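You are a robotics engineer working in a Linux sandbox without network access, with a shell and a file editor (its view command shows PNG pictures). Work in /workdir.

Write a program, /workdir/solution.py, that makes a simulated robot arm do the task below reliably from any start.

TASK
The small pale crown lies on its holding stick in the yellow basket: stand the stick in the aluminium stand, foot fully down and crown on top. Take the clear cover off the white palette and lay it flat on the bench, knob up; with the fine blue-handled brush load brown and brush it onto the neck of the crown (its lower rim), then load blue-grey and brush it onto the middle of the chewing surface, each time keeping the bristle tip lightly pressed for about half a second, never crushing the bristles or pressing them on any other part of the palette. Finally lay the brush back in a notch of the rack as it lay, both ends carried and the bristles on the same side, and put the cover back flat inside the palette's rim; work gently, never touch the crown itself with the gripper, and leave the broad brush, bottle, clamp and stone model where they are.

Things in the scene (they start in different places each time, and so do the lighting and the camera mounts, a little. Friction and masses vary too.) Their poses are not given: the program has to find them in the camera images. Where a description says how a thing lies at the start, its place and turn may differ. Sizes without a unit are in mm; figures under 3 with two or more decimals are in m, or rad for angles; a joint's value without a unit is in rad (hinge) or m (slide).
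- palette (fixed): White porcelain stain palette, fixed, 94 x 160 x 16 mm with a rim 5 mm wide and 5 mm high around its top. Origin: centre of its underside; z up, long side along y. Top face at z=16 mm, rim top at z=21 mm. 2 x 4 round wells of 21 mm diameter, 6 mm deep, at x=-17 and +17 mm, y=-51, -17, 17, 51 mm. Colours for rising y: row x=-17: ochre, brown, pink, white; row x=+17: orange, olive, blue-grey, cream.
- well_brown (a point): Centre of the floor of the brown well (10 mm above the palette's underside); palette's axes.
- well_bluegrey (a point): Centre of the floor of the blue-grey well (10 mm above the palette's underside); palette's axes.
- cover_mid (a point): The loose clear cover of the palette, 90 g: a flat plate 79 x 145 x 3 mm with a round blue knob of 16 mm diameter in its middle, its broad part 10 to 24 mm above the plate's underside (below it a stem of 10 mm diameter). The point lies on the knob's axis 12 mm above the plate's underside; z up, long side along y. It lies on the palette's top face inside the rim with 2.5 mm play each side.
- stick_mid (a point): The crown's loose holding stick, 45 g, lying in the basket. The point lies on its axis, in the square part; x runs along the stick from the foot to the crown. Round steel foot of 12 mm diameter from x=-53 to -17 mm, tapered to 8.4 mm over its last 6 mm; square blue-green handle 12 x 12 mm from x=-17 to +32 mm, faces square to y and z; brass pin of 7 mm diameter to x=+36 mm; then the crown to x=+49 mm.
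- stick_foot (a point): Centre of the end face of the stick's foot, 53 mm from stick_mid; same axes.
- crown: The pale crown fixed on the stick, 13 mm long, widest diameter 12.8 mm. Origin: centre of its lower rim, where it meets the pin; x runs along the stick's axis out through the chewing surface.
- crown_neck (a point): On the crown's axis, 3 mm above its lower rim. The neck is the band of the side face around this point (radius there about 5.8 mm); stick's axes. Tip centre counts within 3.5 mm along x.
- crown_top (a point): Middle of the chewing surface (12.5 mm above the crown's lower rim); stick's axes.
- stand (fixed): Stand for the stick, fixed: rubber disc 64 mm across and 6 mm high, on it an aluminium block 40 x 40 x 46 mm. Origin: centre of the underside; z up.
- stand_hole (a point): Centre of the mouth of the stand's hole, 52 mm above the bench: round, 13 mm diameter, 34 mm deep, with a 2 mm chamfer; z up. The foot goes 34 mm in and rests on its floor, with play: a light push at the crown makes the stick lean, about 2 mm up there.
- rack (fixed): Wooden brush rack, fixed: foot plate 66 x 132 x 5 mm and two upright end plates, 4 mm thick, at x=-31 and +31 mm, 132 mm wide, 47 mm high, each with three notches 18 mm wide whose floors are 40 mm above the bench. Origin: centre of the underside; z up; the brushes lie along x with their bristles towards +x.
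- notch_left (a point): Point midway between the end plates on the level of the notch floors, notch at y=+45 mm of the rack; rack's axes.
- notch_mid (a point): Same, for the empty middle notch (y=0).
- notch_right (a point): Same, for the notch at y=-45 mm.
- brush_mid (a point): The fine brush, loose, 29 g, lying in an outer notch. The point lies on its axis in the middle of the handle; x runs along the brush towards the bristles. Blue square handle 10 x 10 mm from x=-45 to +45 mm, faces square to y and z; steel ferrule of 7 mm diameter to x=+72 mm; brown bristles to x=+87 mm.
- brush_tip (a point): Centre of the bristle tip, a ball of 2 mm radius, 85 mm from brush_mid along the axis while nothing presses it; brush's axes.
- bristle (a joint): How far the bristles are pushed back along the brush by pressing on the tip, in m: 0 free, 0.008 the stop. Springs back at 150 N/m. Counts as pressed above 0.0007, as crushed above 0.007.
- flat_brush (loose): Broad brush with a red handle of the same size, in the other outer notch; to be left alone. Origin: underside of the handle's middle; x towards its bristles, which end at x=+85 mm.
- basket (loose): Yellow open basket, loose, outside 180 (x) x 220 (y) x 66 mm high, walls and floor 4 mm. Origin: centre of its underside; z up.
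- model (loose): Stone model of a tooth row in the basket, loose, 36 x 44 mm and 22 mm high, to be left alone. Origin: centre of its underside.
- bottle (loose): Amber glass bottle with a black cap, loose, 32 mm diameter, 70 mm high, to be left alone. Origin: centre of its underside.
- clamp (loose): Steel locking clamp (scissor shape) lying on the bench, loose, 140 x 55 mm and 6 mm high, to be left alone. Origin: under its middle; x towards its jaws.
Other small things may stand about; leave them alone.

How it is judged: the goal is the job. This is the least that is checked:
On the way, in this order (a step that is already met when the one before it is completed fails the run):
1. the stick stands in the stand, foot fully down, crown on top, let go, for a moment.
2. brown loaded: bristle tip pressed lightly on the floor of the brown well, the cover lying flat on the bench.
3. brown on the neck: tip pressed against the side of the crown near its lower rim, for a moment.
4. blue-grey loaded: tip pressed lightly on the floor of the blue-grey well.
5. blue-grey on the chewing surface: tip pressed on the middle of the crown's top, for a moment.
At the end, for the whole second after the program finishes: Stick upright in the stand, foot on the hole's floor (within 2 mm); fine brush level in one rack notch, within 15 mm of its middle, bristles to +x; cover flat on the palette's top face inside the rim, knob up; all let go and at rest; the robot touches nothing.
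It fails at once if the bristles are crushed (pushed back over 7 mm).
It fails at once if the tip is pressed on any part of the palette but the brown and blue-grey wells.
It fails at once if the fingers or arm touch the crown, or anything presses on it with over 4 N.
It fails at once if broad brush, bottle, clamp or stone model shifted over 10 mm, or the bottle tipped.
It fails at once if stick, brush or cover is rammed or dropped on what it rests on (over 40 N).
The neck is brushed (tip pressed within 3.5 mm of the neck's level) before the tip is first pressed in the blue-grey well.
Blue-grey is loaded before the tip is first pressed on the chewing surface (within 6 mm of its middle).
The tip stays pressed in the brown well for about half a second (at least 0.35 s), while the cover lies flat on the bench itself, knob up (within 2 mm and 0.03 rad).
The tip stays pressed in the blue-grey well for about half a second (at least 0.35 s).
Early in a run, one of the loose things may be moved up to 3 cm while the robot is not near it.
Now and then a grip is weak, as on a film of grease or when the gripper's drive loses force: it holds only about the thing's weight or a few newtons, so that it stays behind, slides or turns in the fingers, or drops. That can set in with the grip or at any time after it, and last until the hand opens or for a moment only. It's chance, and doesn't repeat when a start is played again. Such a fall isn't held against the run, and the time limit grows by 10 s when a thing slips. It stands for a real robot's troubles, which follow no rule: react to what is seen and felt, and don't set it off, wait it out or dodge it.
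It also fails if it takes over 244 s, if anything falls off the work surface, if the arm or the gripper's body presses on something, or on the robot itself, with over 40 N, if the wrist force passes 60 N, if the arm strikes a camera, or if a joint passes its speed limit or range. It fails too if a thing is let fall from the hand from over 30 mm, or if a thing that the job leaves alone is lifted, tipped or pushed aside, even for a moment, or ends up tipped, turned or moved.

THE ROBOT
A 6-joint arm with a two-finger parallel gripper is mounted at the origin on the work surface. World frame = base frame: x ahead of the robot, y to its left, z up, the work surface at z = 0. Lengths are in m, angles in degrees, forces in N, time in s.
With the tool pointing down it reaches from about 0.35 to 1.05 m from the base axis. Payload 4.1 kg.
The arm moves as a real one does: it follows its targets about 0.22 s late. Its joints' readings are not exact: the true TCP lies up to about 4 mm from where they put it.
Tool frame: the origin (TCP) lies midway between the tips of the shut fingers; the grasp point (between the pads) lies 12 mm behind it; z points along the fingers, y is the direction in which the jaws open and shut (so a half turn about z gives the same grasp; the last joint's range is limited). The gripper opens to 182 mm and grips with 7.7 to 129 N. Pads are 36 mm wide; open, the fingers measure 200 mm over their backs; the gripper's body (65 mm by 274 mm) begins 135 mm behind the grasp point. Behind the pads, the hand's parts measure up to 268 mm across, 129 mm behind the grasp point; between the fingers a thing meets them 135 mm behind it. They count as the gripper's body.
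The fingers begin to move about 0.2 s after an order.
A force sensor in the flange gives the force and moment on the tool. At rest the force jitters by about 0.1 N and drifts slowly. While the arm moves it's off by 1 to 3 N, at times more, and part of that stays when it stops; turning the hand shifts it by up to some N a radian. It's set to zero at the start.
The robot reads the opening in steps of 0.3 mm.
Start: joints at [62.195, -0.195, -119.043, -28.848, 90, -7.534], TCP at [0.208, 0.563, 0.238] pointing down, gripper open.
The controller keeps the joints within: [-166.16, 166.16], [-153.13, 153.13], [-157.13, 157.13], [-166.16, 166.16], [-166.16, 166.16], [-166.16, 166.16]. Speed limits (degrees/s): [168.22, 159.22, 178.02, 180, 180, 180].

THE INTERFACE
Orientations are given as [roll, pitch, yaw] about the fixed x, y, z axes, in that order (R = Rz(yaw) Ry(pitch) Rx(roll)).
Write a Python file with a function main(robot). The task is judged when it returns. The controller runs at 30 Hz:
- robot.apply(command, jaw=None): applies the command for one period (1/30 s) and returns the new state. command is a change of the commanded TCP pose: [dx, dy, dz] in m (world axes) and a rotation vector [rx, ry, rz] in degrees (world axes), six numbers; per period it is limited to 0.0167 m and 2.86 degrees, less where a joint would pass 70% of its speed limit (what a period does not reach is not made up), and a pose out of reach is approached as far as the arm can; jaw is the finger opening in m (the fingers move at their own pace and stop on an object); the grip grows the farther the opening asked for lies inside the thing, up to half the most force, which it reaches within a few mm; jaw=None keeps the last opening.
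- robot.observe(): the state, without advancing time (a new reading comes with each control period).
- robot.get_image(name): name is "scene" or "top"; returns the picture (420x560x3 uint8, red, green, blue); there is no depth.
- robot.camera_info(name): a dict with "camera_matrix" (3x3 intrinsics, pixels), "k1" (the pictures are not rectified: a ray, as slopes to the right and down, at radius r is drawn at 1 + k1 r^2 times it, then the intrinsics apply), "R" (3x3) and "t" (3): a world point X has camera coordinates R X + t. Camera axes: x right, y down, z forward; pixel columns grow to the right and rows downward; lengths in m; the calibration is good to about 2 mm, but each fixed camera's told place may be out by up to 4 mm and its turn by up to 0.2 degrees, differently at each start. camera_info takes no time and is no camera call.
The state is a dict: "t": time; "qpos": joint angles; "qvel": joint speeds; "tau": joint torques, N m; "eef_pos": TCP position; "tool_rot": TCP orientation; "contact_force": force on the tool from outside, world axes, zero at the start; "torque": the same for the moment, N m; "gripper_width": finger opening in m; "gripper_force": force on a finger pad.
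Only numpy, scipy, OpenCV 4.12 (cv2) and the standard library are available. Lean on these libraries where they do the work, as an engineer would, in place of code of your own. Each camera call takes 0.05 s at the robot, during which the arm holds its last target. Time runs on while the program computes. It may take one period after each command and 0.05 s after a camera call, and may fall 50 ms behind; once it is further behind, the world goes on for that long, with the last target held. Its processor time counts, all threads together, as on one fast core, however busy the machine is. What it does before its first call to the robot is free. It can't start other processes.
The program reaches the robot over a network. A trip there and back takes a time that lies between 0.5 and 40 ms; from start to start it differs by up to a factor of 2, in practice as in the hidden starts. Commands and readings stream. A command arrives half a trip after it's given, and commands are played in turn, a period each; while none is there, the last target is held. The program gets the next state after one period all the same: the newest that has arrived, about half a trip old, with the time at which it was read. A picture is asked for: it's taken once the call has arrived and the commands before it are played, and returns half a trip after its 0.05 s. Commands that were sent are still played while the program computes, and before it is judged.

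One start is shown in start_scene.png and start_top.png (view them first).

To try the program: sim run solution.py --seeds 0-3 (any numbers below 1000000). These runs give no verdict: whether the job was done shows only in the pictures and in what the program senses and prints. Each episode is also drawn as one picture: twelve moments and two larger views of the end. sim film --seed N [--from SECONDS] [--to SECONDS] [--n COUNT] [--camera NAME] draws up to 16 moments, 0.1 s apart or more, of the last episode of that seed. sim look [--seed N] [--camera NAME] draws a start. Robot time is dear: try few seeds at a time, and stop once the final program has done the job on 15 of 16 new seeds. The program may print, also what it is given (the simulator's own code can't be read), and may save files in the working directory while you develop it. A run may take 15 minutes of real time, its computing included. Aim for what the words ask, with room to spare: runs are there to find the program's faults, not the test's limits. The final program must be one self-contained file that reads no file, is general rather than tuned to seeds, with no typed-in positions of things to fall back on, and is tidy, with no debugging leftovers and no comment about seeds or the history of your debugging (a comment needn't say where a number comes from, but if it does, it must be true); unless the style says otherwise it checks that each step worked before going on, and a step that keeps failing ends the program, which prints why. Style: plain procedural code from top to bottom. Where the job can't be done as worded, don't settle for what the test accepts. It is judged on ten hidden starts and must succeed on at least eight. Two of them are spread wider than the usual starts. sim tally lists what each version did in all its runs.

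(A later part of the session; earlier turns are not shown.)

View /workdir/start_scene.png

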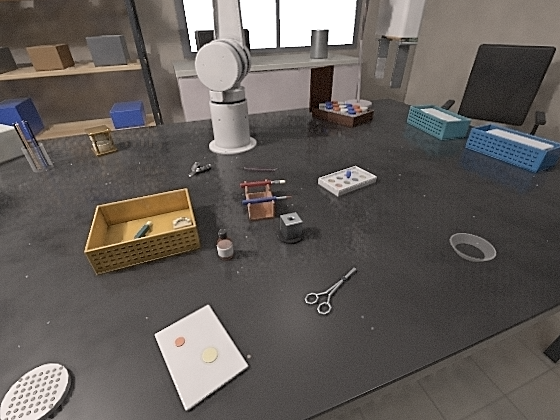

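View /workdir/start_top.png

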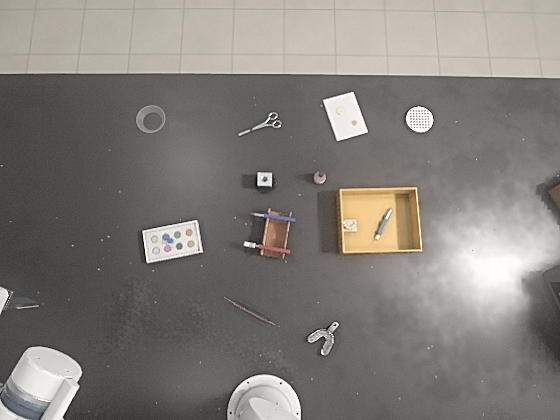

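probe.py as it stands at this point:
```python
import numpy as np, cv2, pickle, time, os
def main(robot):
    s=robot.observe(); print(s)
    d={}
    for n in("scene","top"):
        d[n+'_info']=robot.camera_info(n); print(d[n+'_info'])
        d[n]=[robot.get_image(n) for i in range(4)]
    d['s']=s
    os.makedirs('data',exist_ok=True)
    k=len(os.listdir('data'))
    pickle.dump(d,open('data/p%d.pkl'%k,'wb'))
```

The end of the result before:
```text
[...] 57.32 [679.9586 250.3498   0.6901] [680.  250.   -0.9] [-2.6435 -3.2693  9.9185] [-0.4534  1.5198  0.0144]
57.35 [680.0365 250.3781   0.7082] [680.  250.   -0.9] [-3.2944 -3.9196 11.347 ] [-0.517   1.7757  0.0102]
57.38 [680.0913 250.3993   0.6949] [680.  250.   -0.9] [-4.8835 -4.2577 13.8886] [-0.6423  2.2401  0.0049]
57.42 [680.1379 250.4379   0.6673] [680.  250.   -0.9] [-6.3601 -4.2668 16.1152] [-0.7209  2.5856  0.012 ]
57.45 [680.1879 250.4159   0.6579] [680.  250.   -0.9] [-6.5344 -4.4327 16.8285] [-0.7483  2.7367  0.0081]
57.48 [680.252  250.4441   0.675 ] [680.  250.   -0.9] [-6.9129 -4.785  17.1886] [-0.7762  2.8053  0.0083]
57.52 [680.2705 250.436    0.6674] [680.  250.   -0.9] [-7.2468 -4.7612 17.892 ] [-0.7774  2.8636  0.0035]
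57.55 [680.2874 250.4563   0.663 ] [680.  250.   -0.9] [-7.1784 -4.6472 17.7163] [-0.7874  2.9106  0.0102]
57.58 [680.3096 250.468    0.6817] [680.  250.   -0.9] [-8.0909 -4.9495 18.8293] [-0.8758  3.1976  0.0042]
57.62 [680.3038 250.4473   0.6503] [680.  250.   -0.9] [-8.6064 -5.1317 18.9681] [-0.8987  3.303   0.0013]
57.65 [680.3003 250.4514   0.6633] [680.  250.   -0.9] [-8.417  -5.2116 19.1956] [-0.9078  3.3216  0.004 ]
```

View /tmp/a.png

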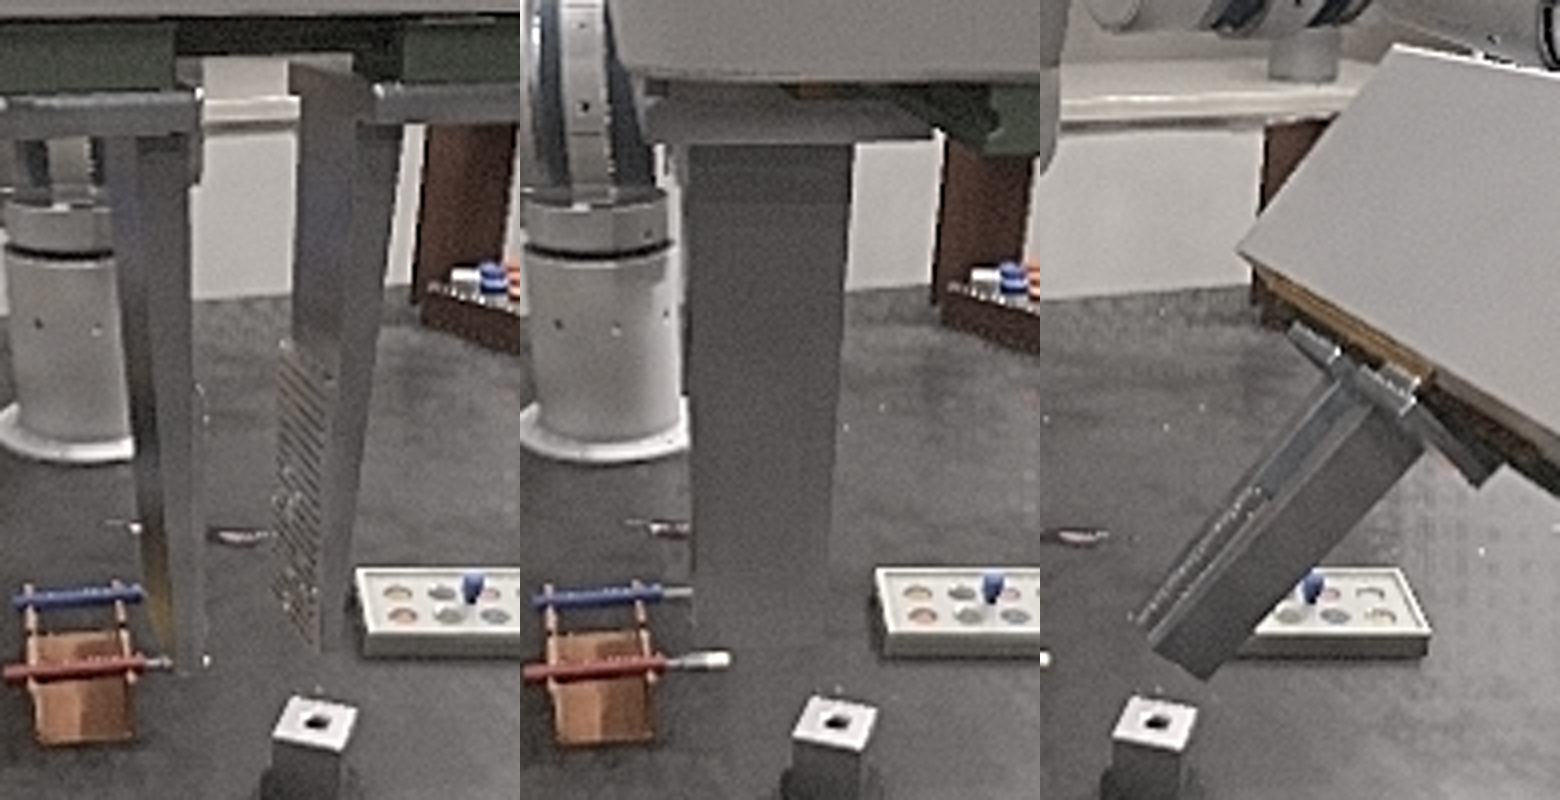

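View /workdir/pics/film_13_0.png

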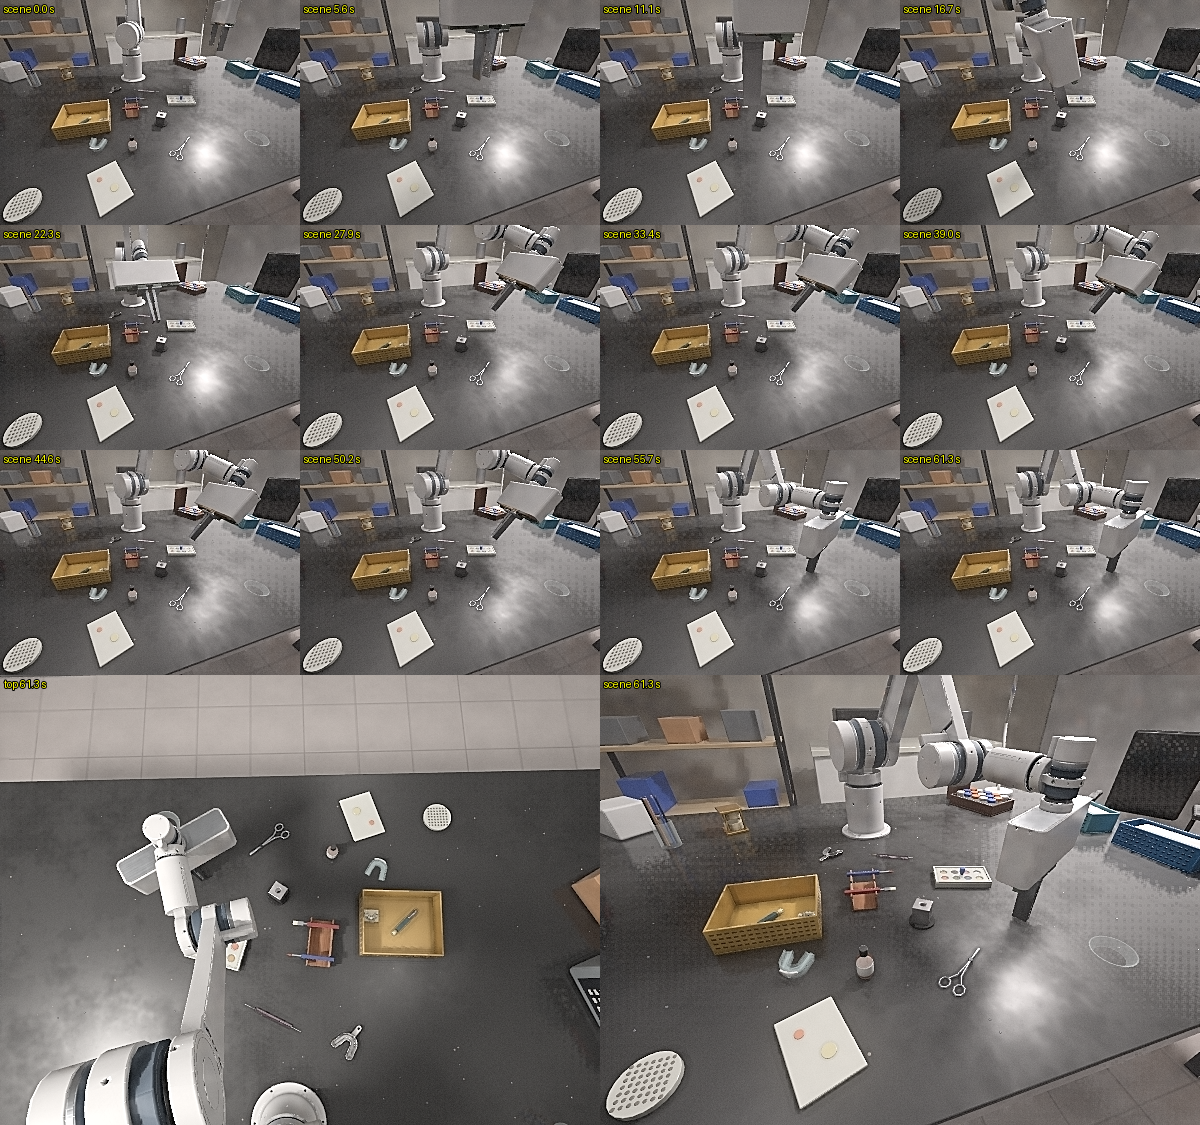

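```bash
cd /workdir; cat > probe.py <<'E'
import numpy as np, pickle, os
def main(robot):
    d={}
    for n in("scene","top"):
        d[n+'_info']=robot.camera_info(n)
        d[n]=[robot.get_image(n) for i in range(2)]
    pickle.dump(d,open('data/p%d.pkl'%len(os.listdir('data')),'wb'))
E
for s in $(seq 12 39); do sim run probe.py --seeds $s >/dev/null; done
cat > rect.py <<'E'
import cv2,pickle,numpy as np
def proj(i,X):
    c=X@i['R'].T+i['t'];s=c[...,:2]/c[...,2:];s=s*(1+i['k1']*(s**2).sum(-1,keepdims=True));K=i['camera_matrix'];return s*K[0,0]+K[:2,2]
out=[]
for k in range(40):
    d=pickle.load(open('data/p%d.pkl'%k,'rb'))
    x,y=np.meshgrid(np.arange(.92,.36,-.002),np.arange(.36,-.52,-.002),indexing='ij')
    m=proj(d['top_info'],np.dstack([x,y,x*0+.03])).astype('f4')
    out.append(cv2.remap(d['top'][0],m,None,cv2.INTER_CUBIC)[:,:,::-1])
cv2.imwrite('/tmp/a.png',np.vstack([np.hstack(out[12+r*4:16+r*4]) for r in range(7)]))
E
python3 rect.py
```

View /tmp/a.png

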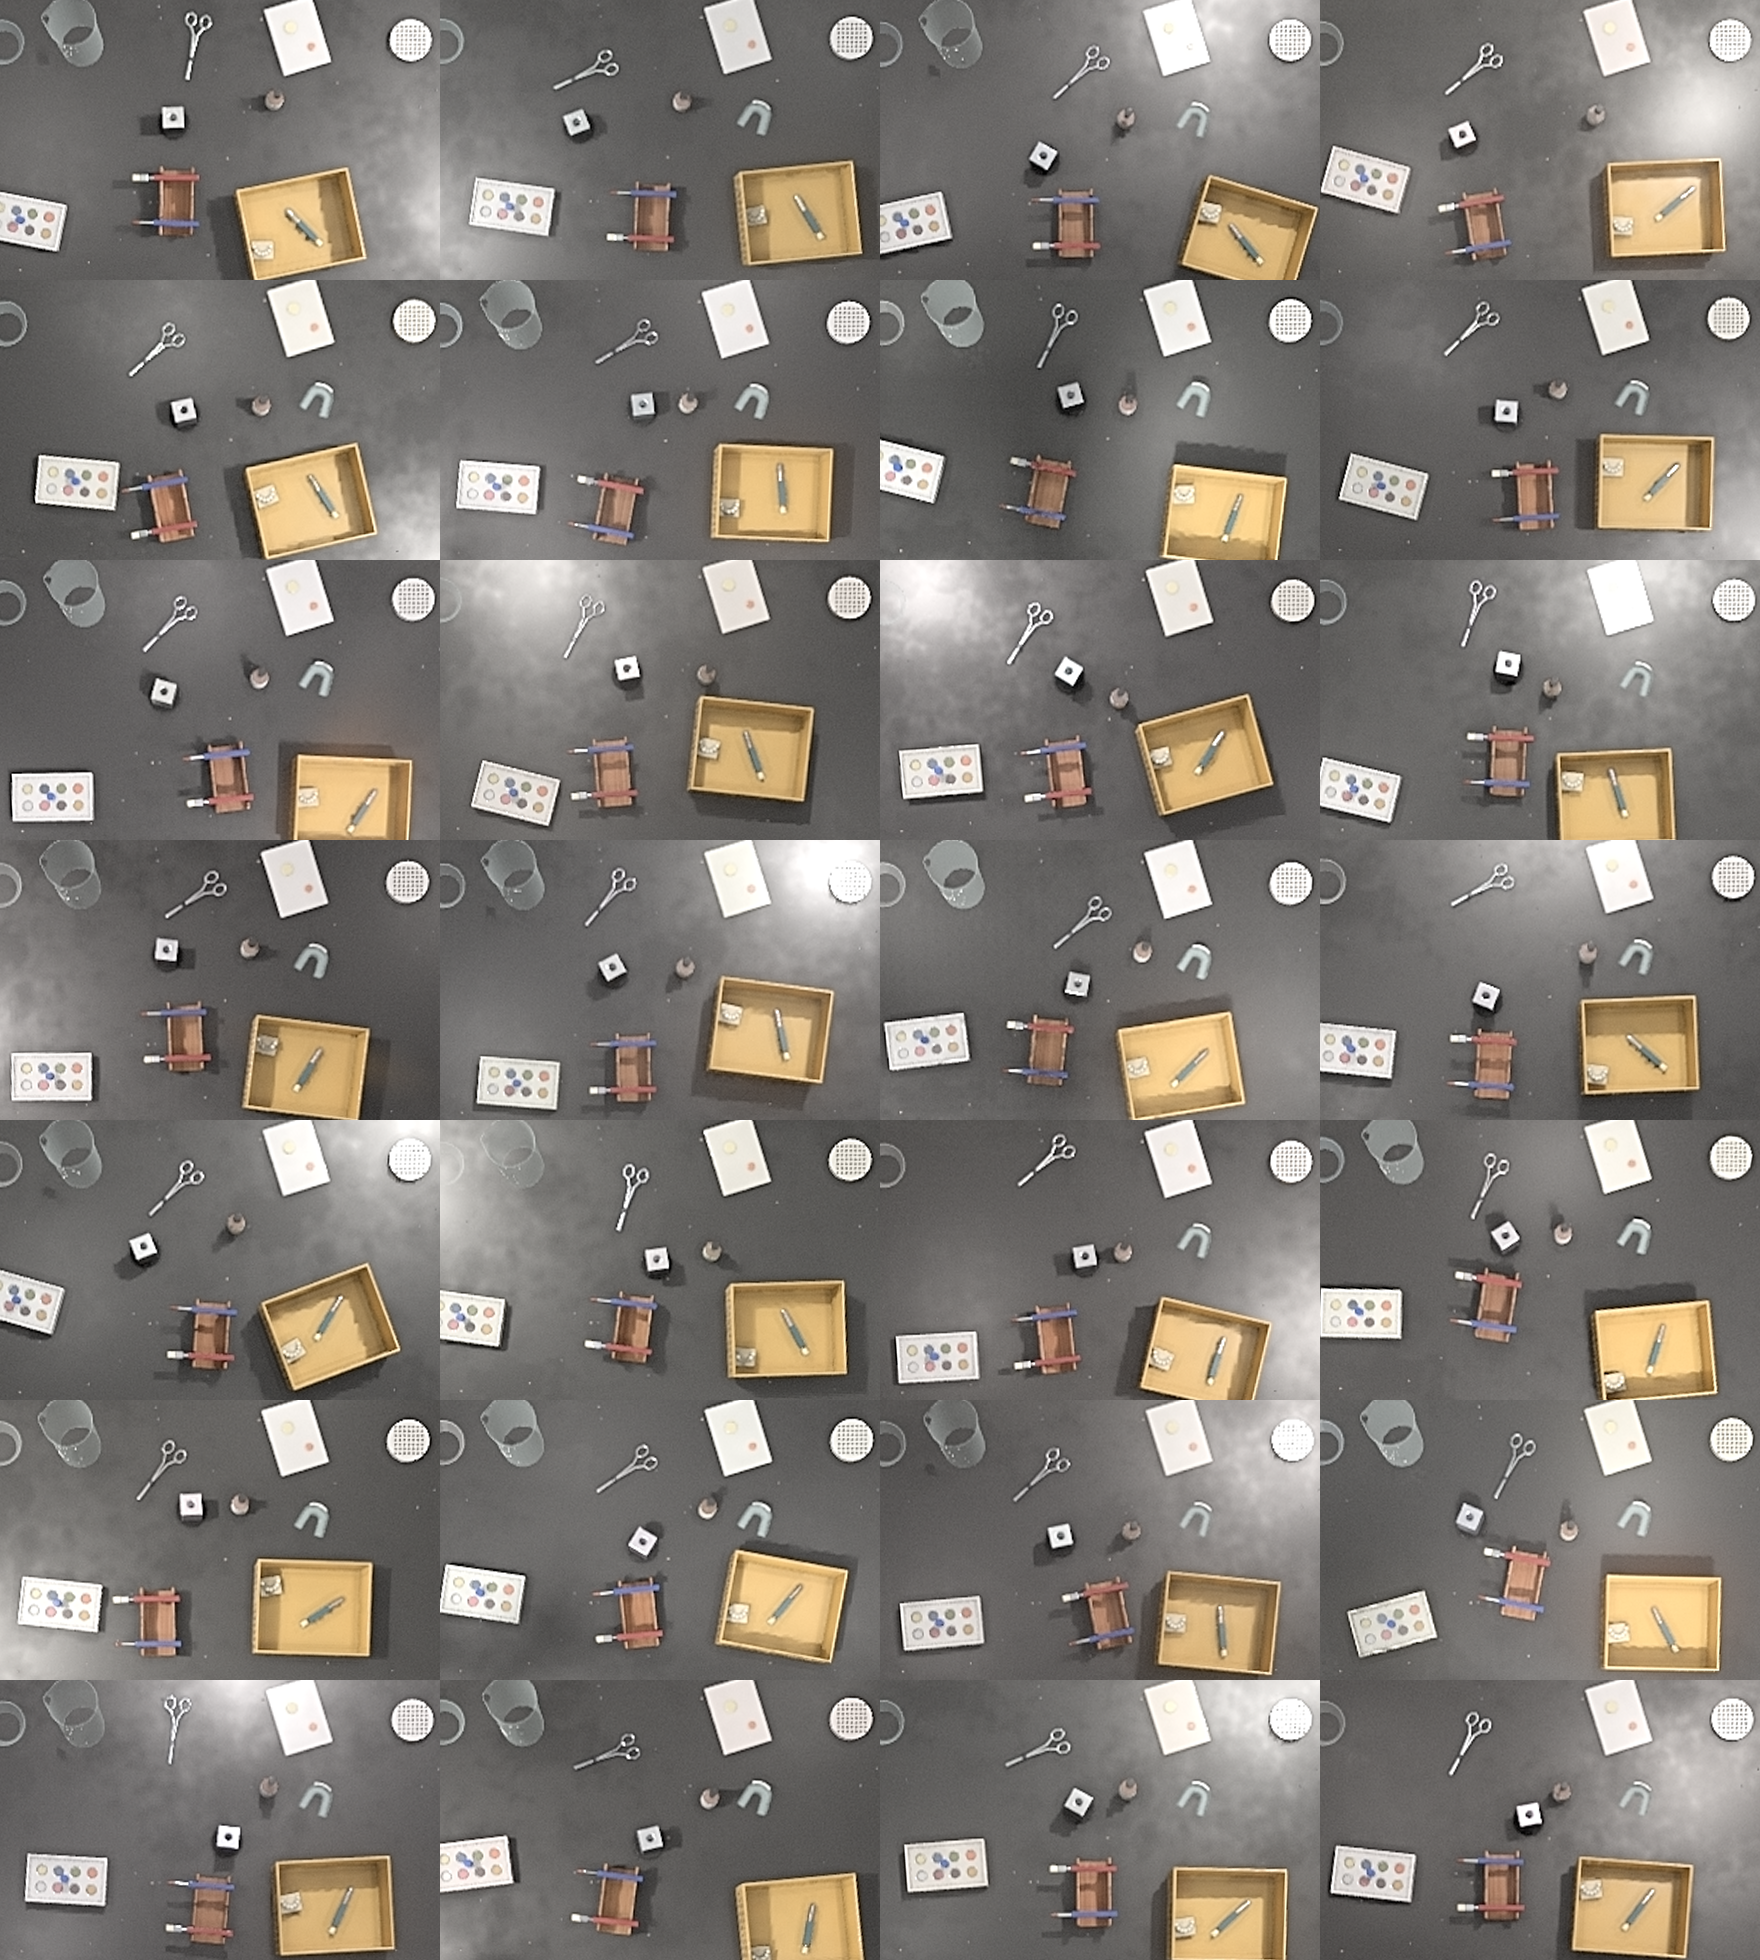

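```bash
cd /workdir; mkdir -p src; cat > src/a_base.py <<'E'
"""Stain a dental crown: stand the stick, uncover the palette, paint twice, tidy up.

Things are found by fitting drawn models to the two camera pictures, and the last
millimetres of every approach are made by touch. Poses are 4x4 matrices, in metres.
"""
import cv2
import numpy as np
from scipy.optimize import least_squares
from scipy.spatial.transform import Rotation

cv2.setNumThreads(1)

MM = 1e-3
DEG = np.pi / 180
DT = 1 / 30
UP = np.array([0.0, 0.0, 1.0])


class Failed(Exception):
    """A step did not work."""


class Slipped(Failed):
    """The thing in the hand is no longer held as it should be."""


# ---------------------------------------------------------------- geometry

def shift(x=0.0, y=0.0, z=0.0):
    pose = np.eye(4)
    pose[:3, 3] = x, y, z
    return pose


def turn(x=0.0, y=0.0, z=0.0):
    pose = np.eye(4)
    pose[:3, :3] = cv2.Rodrigues(np.array([x, y, z], float))[0]
    return pose


def place(pose, points):
    return np.asarray(points) @ pose[:3, :3].T + pose[:3, 3]


def heading(vector):
    return np.arctan2(vector[1], vector[0])


def rotation_between(a, b):
    """Rotation vector, in world axes, that turns pose a into pose b."""
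    return Rotation.from_matrix(b[:3, :3] @ a[:3, :3].T).as_rotvec()


def nudged(pose, change):
    """The pose moved along and turned about its own axes."""
    return pose @ shift(*change[:3]) @ turn(*change[3:])


inv = np.linalg.inv
norm = np.linalg.norm


# ---------------------------------------------------------------- models
# A model is a list of convex parts (kind, corners, colour), given here in mm.

BOX_FACES = np.array([[0, 1, 3, 2], [4, 6, 7, 5], [0, 4, 5, 1], [2, 3, 7, 6], [0, 2, 6, 4], [1, 5, 7, 3]])


def box(xs, ys, zs, colour):
    return "box", MM * np.array([(x, y, z) for x in xs for y in ys for z in zs], float), colour


def lathe(axis, profile, colour, centre=(0, 0)):
    """Round part along x or z; the profile lists (place on the axis, radius)."""
    angles = np.arange(16) * np.pi / 8
    points = np.array([(centre[0] + r * np.cos(a), centre[1] + r * np.sin(a), h)
                       for h, r in profile for a in angles])
    return "round", MM * (points if axis == "z" else points[:, [2, 0, 1]]), colour


def walls(half_x, half_y, thickness, zs, colour):
    x, y = half_x - thickness, half_y - thickness
    return [box((-half_x, -x), (-half_y, half_y), zs, colour), box((x, half_x), (-half_y, half_y), zs, colour),
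            box((-x, x), (-half_y, -y), zs, colour), box((-x, x), (y, half_y), zs, colour)]


BENCH, YELLOW, WHITE, WOOD = (90, 90, 90), (215, 175, 100), (225, 222, 220), (160, 110, 90)
STEEL, BLUE, RED, GREY = (170, 170, 168), (90, 100, 165), (170, 80, 80), (85, 85, 85)
PAINTS = {(-17, -51): (195, 165, 125), (-17, -17): (125, 110, 105), (-17, 17): (205, 150, 155),
          (-17, 51): (205, 205, 205), (17, -51): (210, 150, 130), (17, -17): (135, 145, 115),
          (17, 17): (115, 128, 150), (17, 51): (205, 200, 170)}

KNOB = [lathe("z", [(3, 5), (10, 5)], (70, 100, 190)), lathe("z", [(10, 8), (24, 8)], (70, 100, 190))]
PALETTE = ([box((-47, 47), (-80, 80), (0, 16), WHITE)]
           + [lathe("z", [(15, 10)], colour, at) for at, colour in PAINTS.items()]
           + walls(47, 80, 5, (16, 21), WHITE))
STAND = [lathe("z", [(0, 32), (6, 32)], (40, 40, 40)), box((-20, 20), (-20, 20), (6, 52), (200, 200, 200)),
         lathe("z", [(51.5, 7.5)], (70, 70, 70))]
RACK = [box((-33, 33), (-66, 66), (0, 5), WOOD),
        box((-33, -29), (-66, 66), (5, 44), WOOD), box((29, 33), (-66, 66), (5, 44), WOOD)]
BASKET = [box((-86, 86), (-106, 106), (0, 4), YELLOW)] + walls(90, 110, 4, (0, 66), YELLOW)
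STICK = [lathe("x", [(-53, 4.2), (-47, 6), (-17, 6)], STEEL), box((-17, 32), (-6, 6), (-6, 6), (90, 120, 120)),
         lathe("x", [(32, 3.5), (36, 3.5)], (170, 145, 80)),
         lathe("x", [(36, 5.2), (39, 5.8), (44, 6.4), (48.5, 5.2)], (235, 225, 195))]
BRUSH = [box((-45, 45), (-5, 5), (-5, 5), BLUE), lathe("x", [(45, 3.5), (72, 3.5)], STEEL),
         lathe("x", [(72, 3), (87, 1.6)], (140, 100, 80))]
BROAD_BRUSH = [box((-45, 45), (-5, 5), (-5, 5), RED)]


def posed(model, pose):
    return [(kind, place(pose, points), colour) for kind, points, colour in model]


def fingers(width):
    half = width / MM / 2
    return [box((-18, 18), ys, (-130, 0), GREY) for ys in ((-half - 6, -half), (half, half + 6))]


E
cat > src/b_vision.py <<'E'
# ---------------------------------------------------------------- vision

def project(camera, points):
    local = points @ camera["R"].T + camera["t"]
    slopes = local[..., :2] / local[..., 2:]
    slopes = slopes * (1 + camera["k1"] * (slopes ** 2).sum(-1, keepdims=True))
    matrix = camera["camera_matrix"]
    return slopes * np.diag(matrix)[:2] + matrix[:2, 2]


def eye(camera):
    return -camera["R"].T @ camera["t"]


def far_to_near(camera, parts):
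    return sorted(parts, key=lambda part: -norm(part[1].mean(0) - eye(camera)))


def edge_distances(polygons, pixels):
    """Signed distance of each pixel from each edge of the polygons, positive inside."""
    along = np.roll(polygons, -1, -2) - polygons
    normals = along[..., ::-1] * (-1, 1) / (norm(along, axis=-1, keepdims=True) + 1e-9)
    lines = np.concatenate([normals, -(normals * polygons).sum(-1, keepdims=True)], -1)
    return lines.astype(np.float32) @ pixels


def render(camera, parts, pixels, blur):
    """Share of each pixel that each face covers, the faces' usual colours, and the share left bare."""
    shares, colours = [], []
    bare = np.ones(pixels.shape[1], np.float32)
    steepness = np.float32(0.85 / blur)
    for kind, points, colour in reversed(parts):
        corners = project(camera, points)
        if kind == "box":
            faces = corners[BOX_FACES][:, ::-1]
            a, b = faces[:, 2] - faces[:, 0], faces[:, 3] - faces[:, 1]
            seen = a[:, 0] * b[:, 1] > a[:, 1] * b[:, 0]
            inside = np.tanh(steepness * edge_distances(faces[seen], pixels))
            cover = np.zeros((6, len(bare)), np.float32)
            cover[seen] = np.maximum(inside[:, 0] + inside[:, 2], 0) * np.maximum(inside[:, 1] + inside[:, 3], 0) / 4
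        else:
            hull = corners[cv2.convexHull(corners.astype(np.float32), returnPoints=False)[:, 0]]
            cover = 0.5 + 0.5 * np.tanh(steepness * edge_distances(hull, pixels).min(0, keepdims=True))
        shares.append(cover * bare)
        colours += [colour] * len(cover)
        bare = bare * np.maximum(1 - cover.sum(0), 0)
    return np.vstack(shares), np.array(colours, np.float32), bare


def outline_mask(camera, parts, shape, margin):
    mask = np.zeros(shape[:2], np.uint8)
    for _, points, _ in parts:
        corners = np.round(16 * project(camera, points)).astype(np.int32)
        cv2.fillConvexPoly(mask, cv2.convexHull(corners), 1, shift=4)
    return cv2.dilate(mask, cv2.getStructuringElement(cv2.MORPH_ELLIPSE, (2 * margin + 1,) * 2)) > 0


# Brightness and two colour differences; colour weighs more, as shadows and glare change it less.
TONES = np.array([[0.33, 0.34, 0.33], [1.2, -1.2, 0.0], [0.6, 0.6, -1.2]], np.float32).T


def patch(view, parts, blur):
    """The pixels of a view on and around the parts, leaving out those that are hidden."""
    mask = outline_mask(view["camera"], parts, view["image"].shape, int(2 + 1.5 * blur))
    if view.get("hidden") is not None:
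        mask &= ~view["hidden"]
    rows, columns = np.nonzero(mask)
    every = 1 + len(rows) // 3000
    rows, columns = rows[::every], columns[::every]
    if len(rows) < 30:
        return None
    smooth = np.sqrt(blur ** 2 - 0.3)
    seen = cv2.GaussianBlur(view["image"], (0, 0), smooth)[rows, columns] @ TONES
    behind = np.zeros_like(seen)
    if view.get("behind") is not None:
        behind = cv2.GaussianBlur(view["behind"], (0, 0), smooth)[rows, columns] @ TONES
    trends = np.array([np.ones(len(rows)), (rows - rows.mean()) / 20, (columns - columns.mean()) / 20,
                       behind[:, 0] / 100], np.float32)
    return {"camera": view["camera"], "pixels": np.array([columns, rows, np.ones(len(rows))], np.float32),
            "seen": seen, "behind": behind, "trends": trends, "weights": np.ones(len(rows), np.float32)}


def mismatch(area, parts, blur):
    """Picture minus drawing, with the faces' colours and the background's shading fitted freely."""
    shares, colours, bare = render(area["camera"], parts, area["pixels"], blur)
    rest = area["seen"] - bare[:, None] * area["behind"] - shares.T @ (colours @ TONES)
    design = np.vstack([shares, bare * area["trends"]]).astype(float)
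    weighted = design * area["weights"] ** 2
    stiffness = np.r_[np.ones(len(shares)), np.full(4, 1e-3)]
    normal, right = weighted @ design.T, weighted @ rest
    tint = np.c_[np.linalg.solve(normal + np.diag(0.1 * stiffness), right[:, :1]),
                 np.linalg.solve(normal + np.diag(1.0 * stiffness), right[:, 1:])]
    return rest - design.T @ tint, (tint[:len(shares)] * np.sqrt([0.1, 1.0, 1.0])).ravel()


def fit(views, draw, spread, start=None, blurs=(1.8, 0.9, 0.9)):
    """Parameters for which draw(parameters, camera) matches the views best, given their spread about zero.

    draw returns the parts to be measured and all the parts to be drawn, farthest first.
    Also returns the share of the pictures' structure that the drawing explains.
    """
    spread = np.asarray(spread, float)
    scaled = np.zeros(len(spread)) if start is None else start / spread
    explained = 0.0
    for blur in blurs:
        areas = [patch(view, draw(scaled * spread, view["camera"])[0], blur) for view in views]
        areas = [area for area in areas if area]
        if not areas:
            return scaled * spread, 0.0

        def misses(values):
            return [mismatch(area, draw(values * spread, area["camera"])[1], blur) for area in areas]

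        def residuals(values):
            terms = [np.r_[(miss * area["weights"][:, None]).ravel(), tint]
                     for area, (miss, tint) in zip(areas, misses(values))]
            return np.r_[np.concatenate(terms) / (22 * blur), values]

        def jacobian(values):
            here = residuals(values)
            return np.array([residuals(values + step) - here for step in 0.02 * np.eye(len(values))]).T / 0.02

        if blur < 1:
            for area, (miss, _) in zip(areas, misses(scaled)):
                area["weights"] = 1 / np.sqrt(1 + (miss ** 2).sum(1) / 20 ** 2)
        offset = scaled
        scaled = offset + least_squares(lambda d: residuals(offset + d), 0 * offset, lambda d: jacobian(offset + d),
                                        max_nfev=7, ftol=2e-3).x
    left = sum((miss ** 2).sum() for miss, _ in misses(scaled))
    total = sum(np.var(area["seen"] - area["behind"], axis=0).sum() * len(area["seen"]) for area in areas)
    explained = 1 - left / total
    return scaled * spread, explained


def fit_pose(views, model, pose, spread, layered=False, under=(), **options):
    """Refine a pose; spread gives its uncertainty along and about its own axes (mm, degrees; 0 = known)."""
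    spread = np.array(spread) * np.repeat([MM, DEG], 3)
    free = np.eye(6)[:, spread > 0]

    def draw(values, camera):
        parts = posed(model, nudged(pose, free @ values))
        if layered:
            return parts, parts[:layered] + far_to_near(camera, parts[layered:])
        return parts, list(under) + far_to_near(camera, parts)

    values, explained = fit(views, draw, spread[spread > 0], **options)
    return nudged(pose, free @ values), explained


CELL = 2.5 * MM
MAP_CORNER = np.array([0.25, -0.65])
MAP_SIZE = (290, 520)


def bench_map(view, height):
    """The picture redrawn on a level grid at that height: rows along x, columns along y."""
    cells = np.dstack(np.meshgrid(*map(np.arange, MAP_SIZE), indexing="ij"))
    points = np.dstack([MAP_CORNER + CELL * cells, np.full(MAP_SIZE, height)])
    return cv2.remap(view["image"], project(view["camera"], points).astype(np.float32), None, cv2.INTER_LINEAR,
                     borderMode=cv2.BORDER_REPLICATE)


def footprint(parts, ground, half):
    """The parts seen straight from above, on the grid of the bench map."""
    size = 2 * half + 1
    picture = np.full((3 * size, 3 * size, 3), ground, np.uint8)
    for _, points, colour in parts:
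        corners = np.round(16 * (3 * (points[:, 1::-1] / CELL + half) + 1)).astype(np.int32)
        cv2.fillConvexPoly(picture, cv2.convexHull(corners), colour, shift=4)
    return cv2.resize(picture, (size, size), interpolation=cv2.INTER_AREA).astype(np.float32)


def scan(view, model, height, yaws, ground=BENCH, tones=(1, 1, 1), near=None, reach=0.0):
    """Rough pose (on z = 0) at which the model looks most like the picture, and how alike they are."""
    mix = TONES * np.float32(tones)
    picture = bench_map(view, height) @ mix
    half = int(max(norm(points[:, :2], axis=1).max() for _, points, _ in model) / CELL) + 2
    low = np.zeros(2, int)
    if near is not None:
        centre, extent = np.round((near[:2] - MAP_CORNER) / CELL).astype(int), half + int(reach / CELL)
        low = np.maximum(centre - extent, 0)
        picture = picture[low[0]:centre[0] + extent + 1, low[1]:centre[1] + extent + 1]
    best = (-1.0, None)
    for yaw in yaws:
        parts = posed(model, turn(z=yaw))
        corners = np.vstack([points[:, :2] for _, points, _ in parts]) / CELL + half
        first = np.maximum(corners.min(0).astype(int) - 2, 0)
        last = corners.max(0).astype(int) + 4
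        template = footprint(parts, ground, half)[first[0]:last[0], first[1]:last[1]] @ mix
        _, likeness, _, (column, row) = cv2.minMaxLoc(cv2.matchTemplate(picture, template, cv2.TM_CCOEFF_NORMED))
        if likeness > best[0]:
            spot = MAP_CORNER + CELL * (low + (row, column) + half - first)
            best = likeness, shift(*spot) @ turn(z=yaw)
    return best[1], best[0]


E
cat > tv.py <<'E'
import pickle,time,sys
exec(open('src/a_base.py').read()+open('src/b_vision.py').read())
np.set_printoptions(precision=2,suppress=True,linewidth=200)
def load(k):
    d=pickle.load(open('data/p%d.pkl'%k,'rb'))
    return [dict(camera=d[n+'_info'],image=np.mean(d[n],0).astype('f4')) for n in('top','scene')]
def over(v,parts,S=6,size=240):
    c=project(v['camera'],np.vstack([p[1] for p in parts]));m=(c.min(0)+c.max(0))/2;S=size/(np.ptp(c,axis=0).max()+12)
    A=np.array([[S,0,size/2-S*m[0]],[0,S,size/2-S*m[1]]]);im=cv2.warpAffine(v['image'],A,(size,size),flags=cv2.INTER_CUBIC).clip(0,255).astype('u1')[:,:,::-1].copy()
    for k,p,_ in parts:
        q=project(v['camera'],p)*S+A[:,2]
        for poly in(q[BOX_FACES] if k=='box' else [cv2.convexHull(q.astype('f4'))]):cv2.polylines(im,[(poly*16).astype('i4')],True,(0,255,0),1,cv2.LINE_8,4)
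    return im
if __name__=='__main__':
  rows=[]
  for k in range(int(sys.argv[1]),int(sys.argv[2])):
    V=load(k);t=time.process_time();row=[]
    RK=RACK+posed(BRUSH[:1],shift(0,0,.045))
    for name,M,h,yaws,lay,g,tn in[('pal',PALETTE+posed(KNOB,shift(z=.016)),.016,np.arange(0,360,10),9,BENCH,(1,2,2)),('stand',STAND,.052,np.arange(0,90,15),3,BENCH,(1,1,1)),('basket',BASKET,.05,np.arange(0,180,10),1,BENCH,(.3,1,1))]:
        t=time.process_time()
        P,l=scan(V[0],M,h,yaws*DEG,g,tn);t1=time.process_time()
        P1,e1=fit_pose(V[:1],M,P,(8,8,0,0,0,6),lay);P2,e2=fit_pose(V[1:],M,P1,(6,6,0,0,0,2),lay)
        print(k,name,'%.2f %.2f %.2f'%(l,e1,e2),P1[:2,3]*1e3,(P1-P)[:2,3]*1e3,(P2-P1)[:2,3]*1e3,'%.1f %.2f'%(heading(P1[:,0])/DEG,rotation_between(P1,P2)[2]/DEG),'t %.2f %.2f'%(t1-t,time.process_time()-t1))
        row+=[over(V[0],posed(M,P1)),over(V[1],posed(M,P2))]
    rows.append(np.hstack(row))
  cv2.imwrite('/tmp/a.png',np.vstack(rows[:6]))
E
export OMP_NUM_THREADS=1 OPENBLAS_NUM_THREADS=1; python3 tv.py 0 10
```

View /tmp/a.png

```text
0 pal 0.86 0.95 0.94 [469.79 201.03] [-0.21 -1.47] [-13.44   3.85] -16.9 -0.39 t 0.64 0.25
0 stand 0.86 0.94 0.96 [625.02  20.39] [2.52 0.39] [-10.8   -0.46] 56.0 -0.27 t 0.13 0.06
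0 basket 0.77 0.70 0.84 [ 525.19 -326.48] [ 0.19 -1.48] [-13.83  -1.55] 176.8 0.41 t 0.24 0.14
1 pal 0.84 0.98 0.94 [433.22 306.49] [ 0.72 -1.01] [ 6.22 -8.67] 15.4 -0.08 t 0.57 0.19
1 stand 0.91 0.97 0.97 [698.82 -67.14] [-1.18  0.36] [ 7.98 -8.22] 3.2 -0.90 t 0.13 0.06
1 basket 0.87 0.73 0.87 [ 451.31 -252.01] [-1.19  2.99] [ 8.5 -7.1] 168.3 0.06 t 0.23 0.13
2 pal 0.84 0.97 0.97 [477.46 214.44] [-0.04 -0.56] [-5.48  0.79] -14.1 0.09 t 0.59 0.21
2 stand 0.85 0.95 0.92 [711.23  14.63] [ 1.23 -0.37] [-3.23 -1.57] 65.0 1.48 t 0.13 0.05
2 basket 0.78 0.73 0.83 [ 553.79 -262.25] [-3.71  0.25] [-2.19  4.8 ] 176.2 0.14 t 0.24 0.12
3 pal 0.79 0.97 0.95 [519.9  218.06] [-0.1   0.56] [-0.06  0.53] 2.8 0.19 t 0.60 0.20
3 stand 0.88 0.96 0.93 [714.15 -82.96] [-0.85 -0.46] [2.21 2.18] 1.7 -0.02 t 0.15 0.06
3 basket 0.83 0.69 0.86 [ 439.45 -282.2 ] [-3.05  0.3 ] [3.25 6.83] 166.9 0.18 t 0.24 0.15
4 pal 0.82 0.97 0.97 [506.8  258.58] [-0.7  -1.42] [-6.11  5.43] -14.5 0.84 t 0.56 0.21
4 stand 0.91 0.95 0.92 [659.4  -26.12] [-0.6  -1.12] [0.14 1.8 ] -2.0 2.03 t 0.14 0.05
4 basket 0.80 0.70 0.83 [ 485.34 -260.06] [2.84 2.44] [-6.85 -0.81] 175.5 0.31 t 0.24 0.14
5 pal 0.88 0.97 0.89 [526.93 228.2 ] [-0.57 -1.8 ] [-0.41 -0.07] -7.5 0.20 t 0.59 0.21
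5 stand 0.86 0.94 0.92 [624.67  82.53] [-0.33  0.03] [ 2.62 -1.9 ] 71.1 0.24 t 0.14 0.05
5 basket 0.85 0.69 0.81 [ 539.89 -332.64] [-0.11 -2.64] [-0.13  2.9 ] 17.3 0.37 t 0.23 0.11
6 pal 0.80 0.97 0.96 [512.93 261.46] [-2.07 -1.04] [1.82 3.27] -4.1 -0.04 t 0.56 0.19
6 stand 0.91 0.97 0.97 [637.3   -0.79] [-0.2  -0.79] [2.61 1.98] 24.1 0.20 t 0.14 0.05
6 basket 0.84 0.71 0.86 [ 521.25 -264.52] [1.25 2.98] [-3.06  2.08] 172.4 -0.06 t 0.25 0.12
7 pal 0.89 0.97 0.97 [510.37 290.76] [ 0.37 -1.74] [-0.44  4.64] -9.3 -0.27 t 0.61 0.22
7 stand 0.87 0.96 0.91 [694.54 -55.05] [-0.46 -0.05] [2.12 0.88] 74.1 2.33 t 0.15 0.06
7 basket 0.84 0.69 0.82 [ 464.64 -327.74] [-2.86 -2.74] [-0.77  6.75] 171.8 -0.11 t 0.26 0.16
8 pal 0.90 0.98 0.97 [482.62 238.71] [ 0.12 -1.29] [ 7.96 -1.18] 9.8 0.09 t 0.60 0.19
8 stand 0.89 0.96 0.92 [656.53 -62.76] [-0.97 -0.26] [8.26 0.91] 72.6 0.44 t 0.14 0.05
8 basket 0.75 0.72 0.80 [ 478.14 -274.45] [3.14 8.05] [ 0.26 -3.93] 178.4 -0.04 t 0.24 0.12
9 pal 0.89 0.97 0.96 [530.33 267.13] [ 0.33 -0.37] [-9.69  2.07] 9.4 0.06 t 0.59 0.20
9 stand 0.89 0.93 0.92 [677.28 -46.92] [-0.22  0.58] [-6.41 -0.91] 60.7 -0.52 t 0.12 0.06
9 basket 0.85 0.67 0.87 [ 466.91 -258.54] [-0.59 -3.54] [-7.87  4.58] 11.9 0.31 t 0.25 0.14
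```

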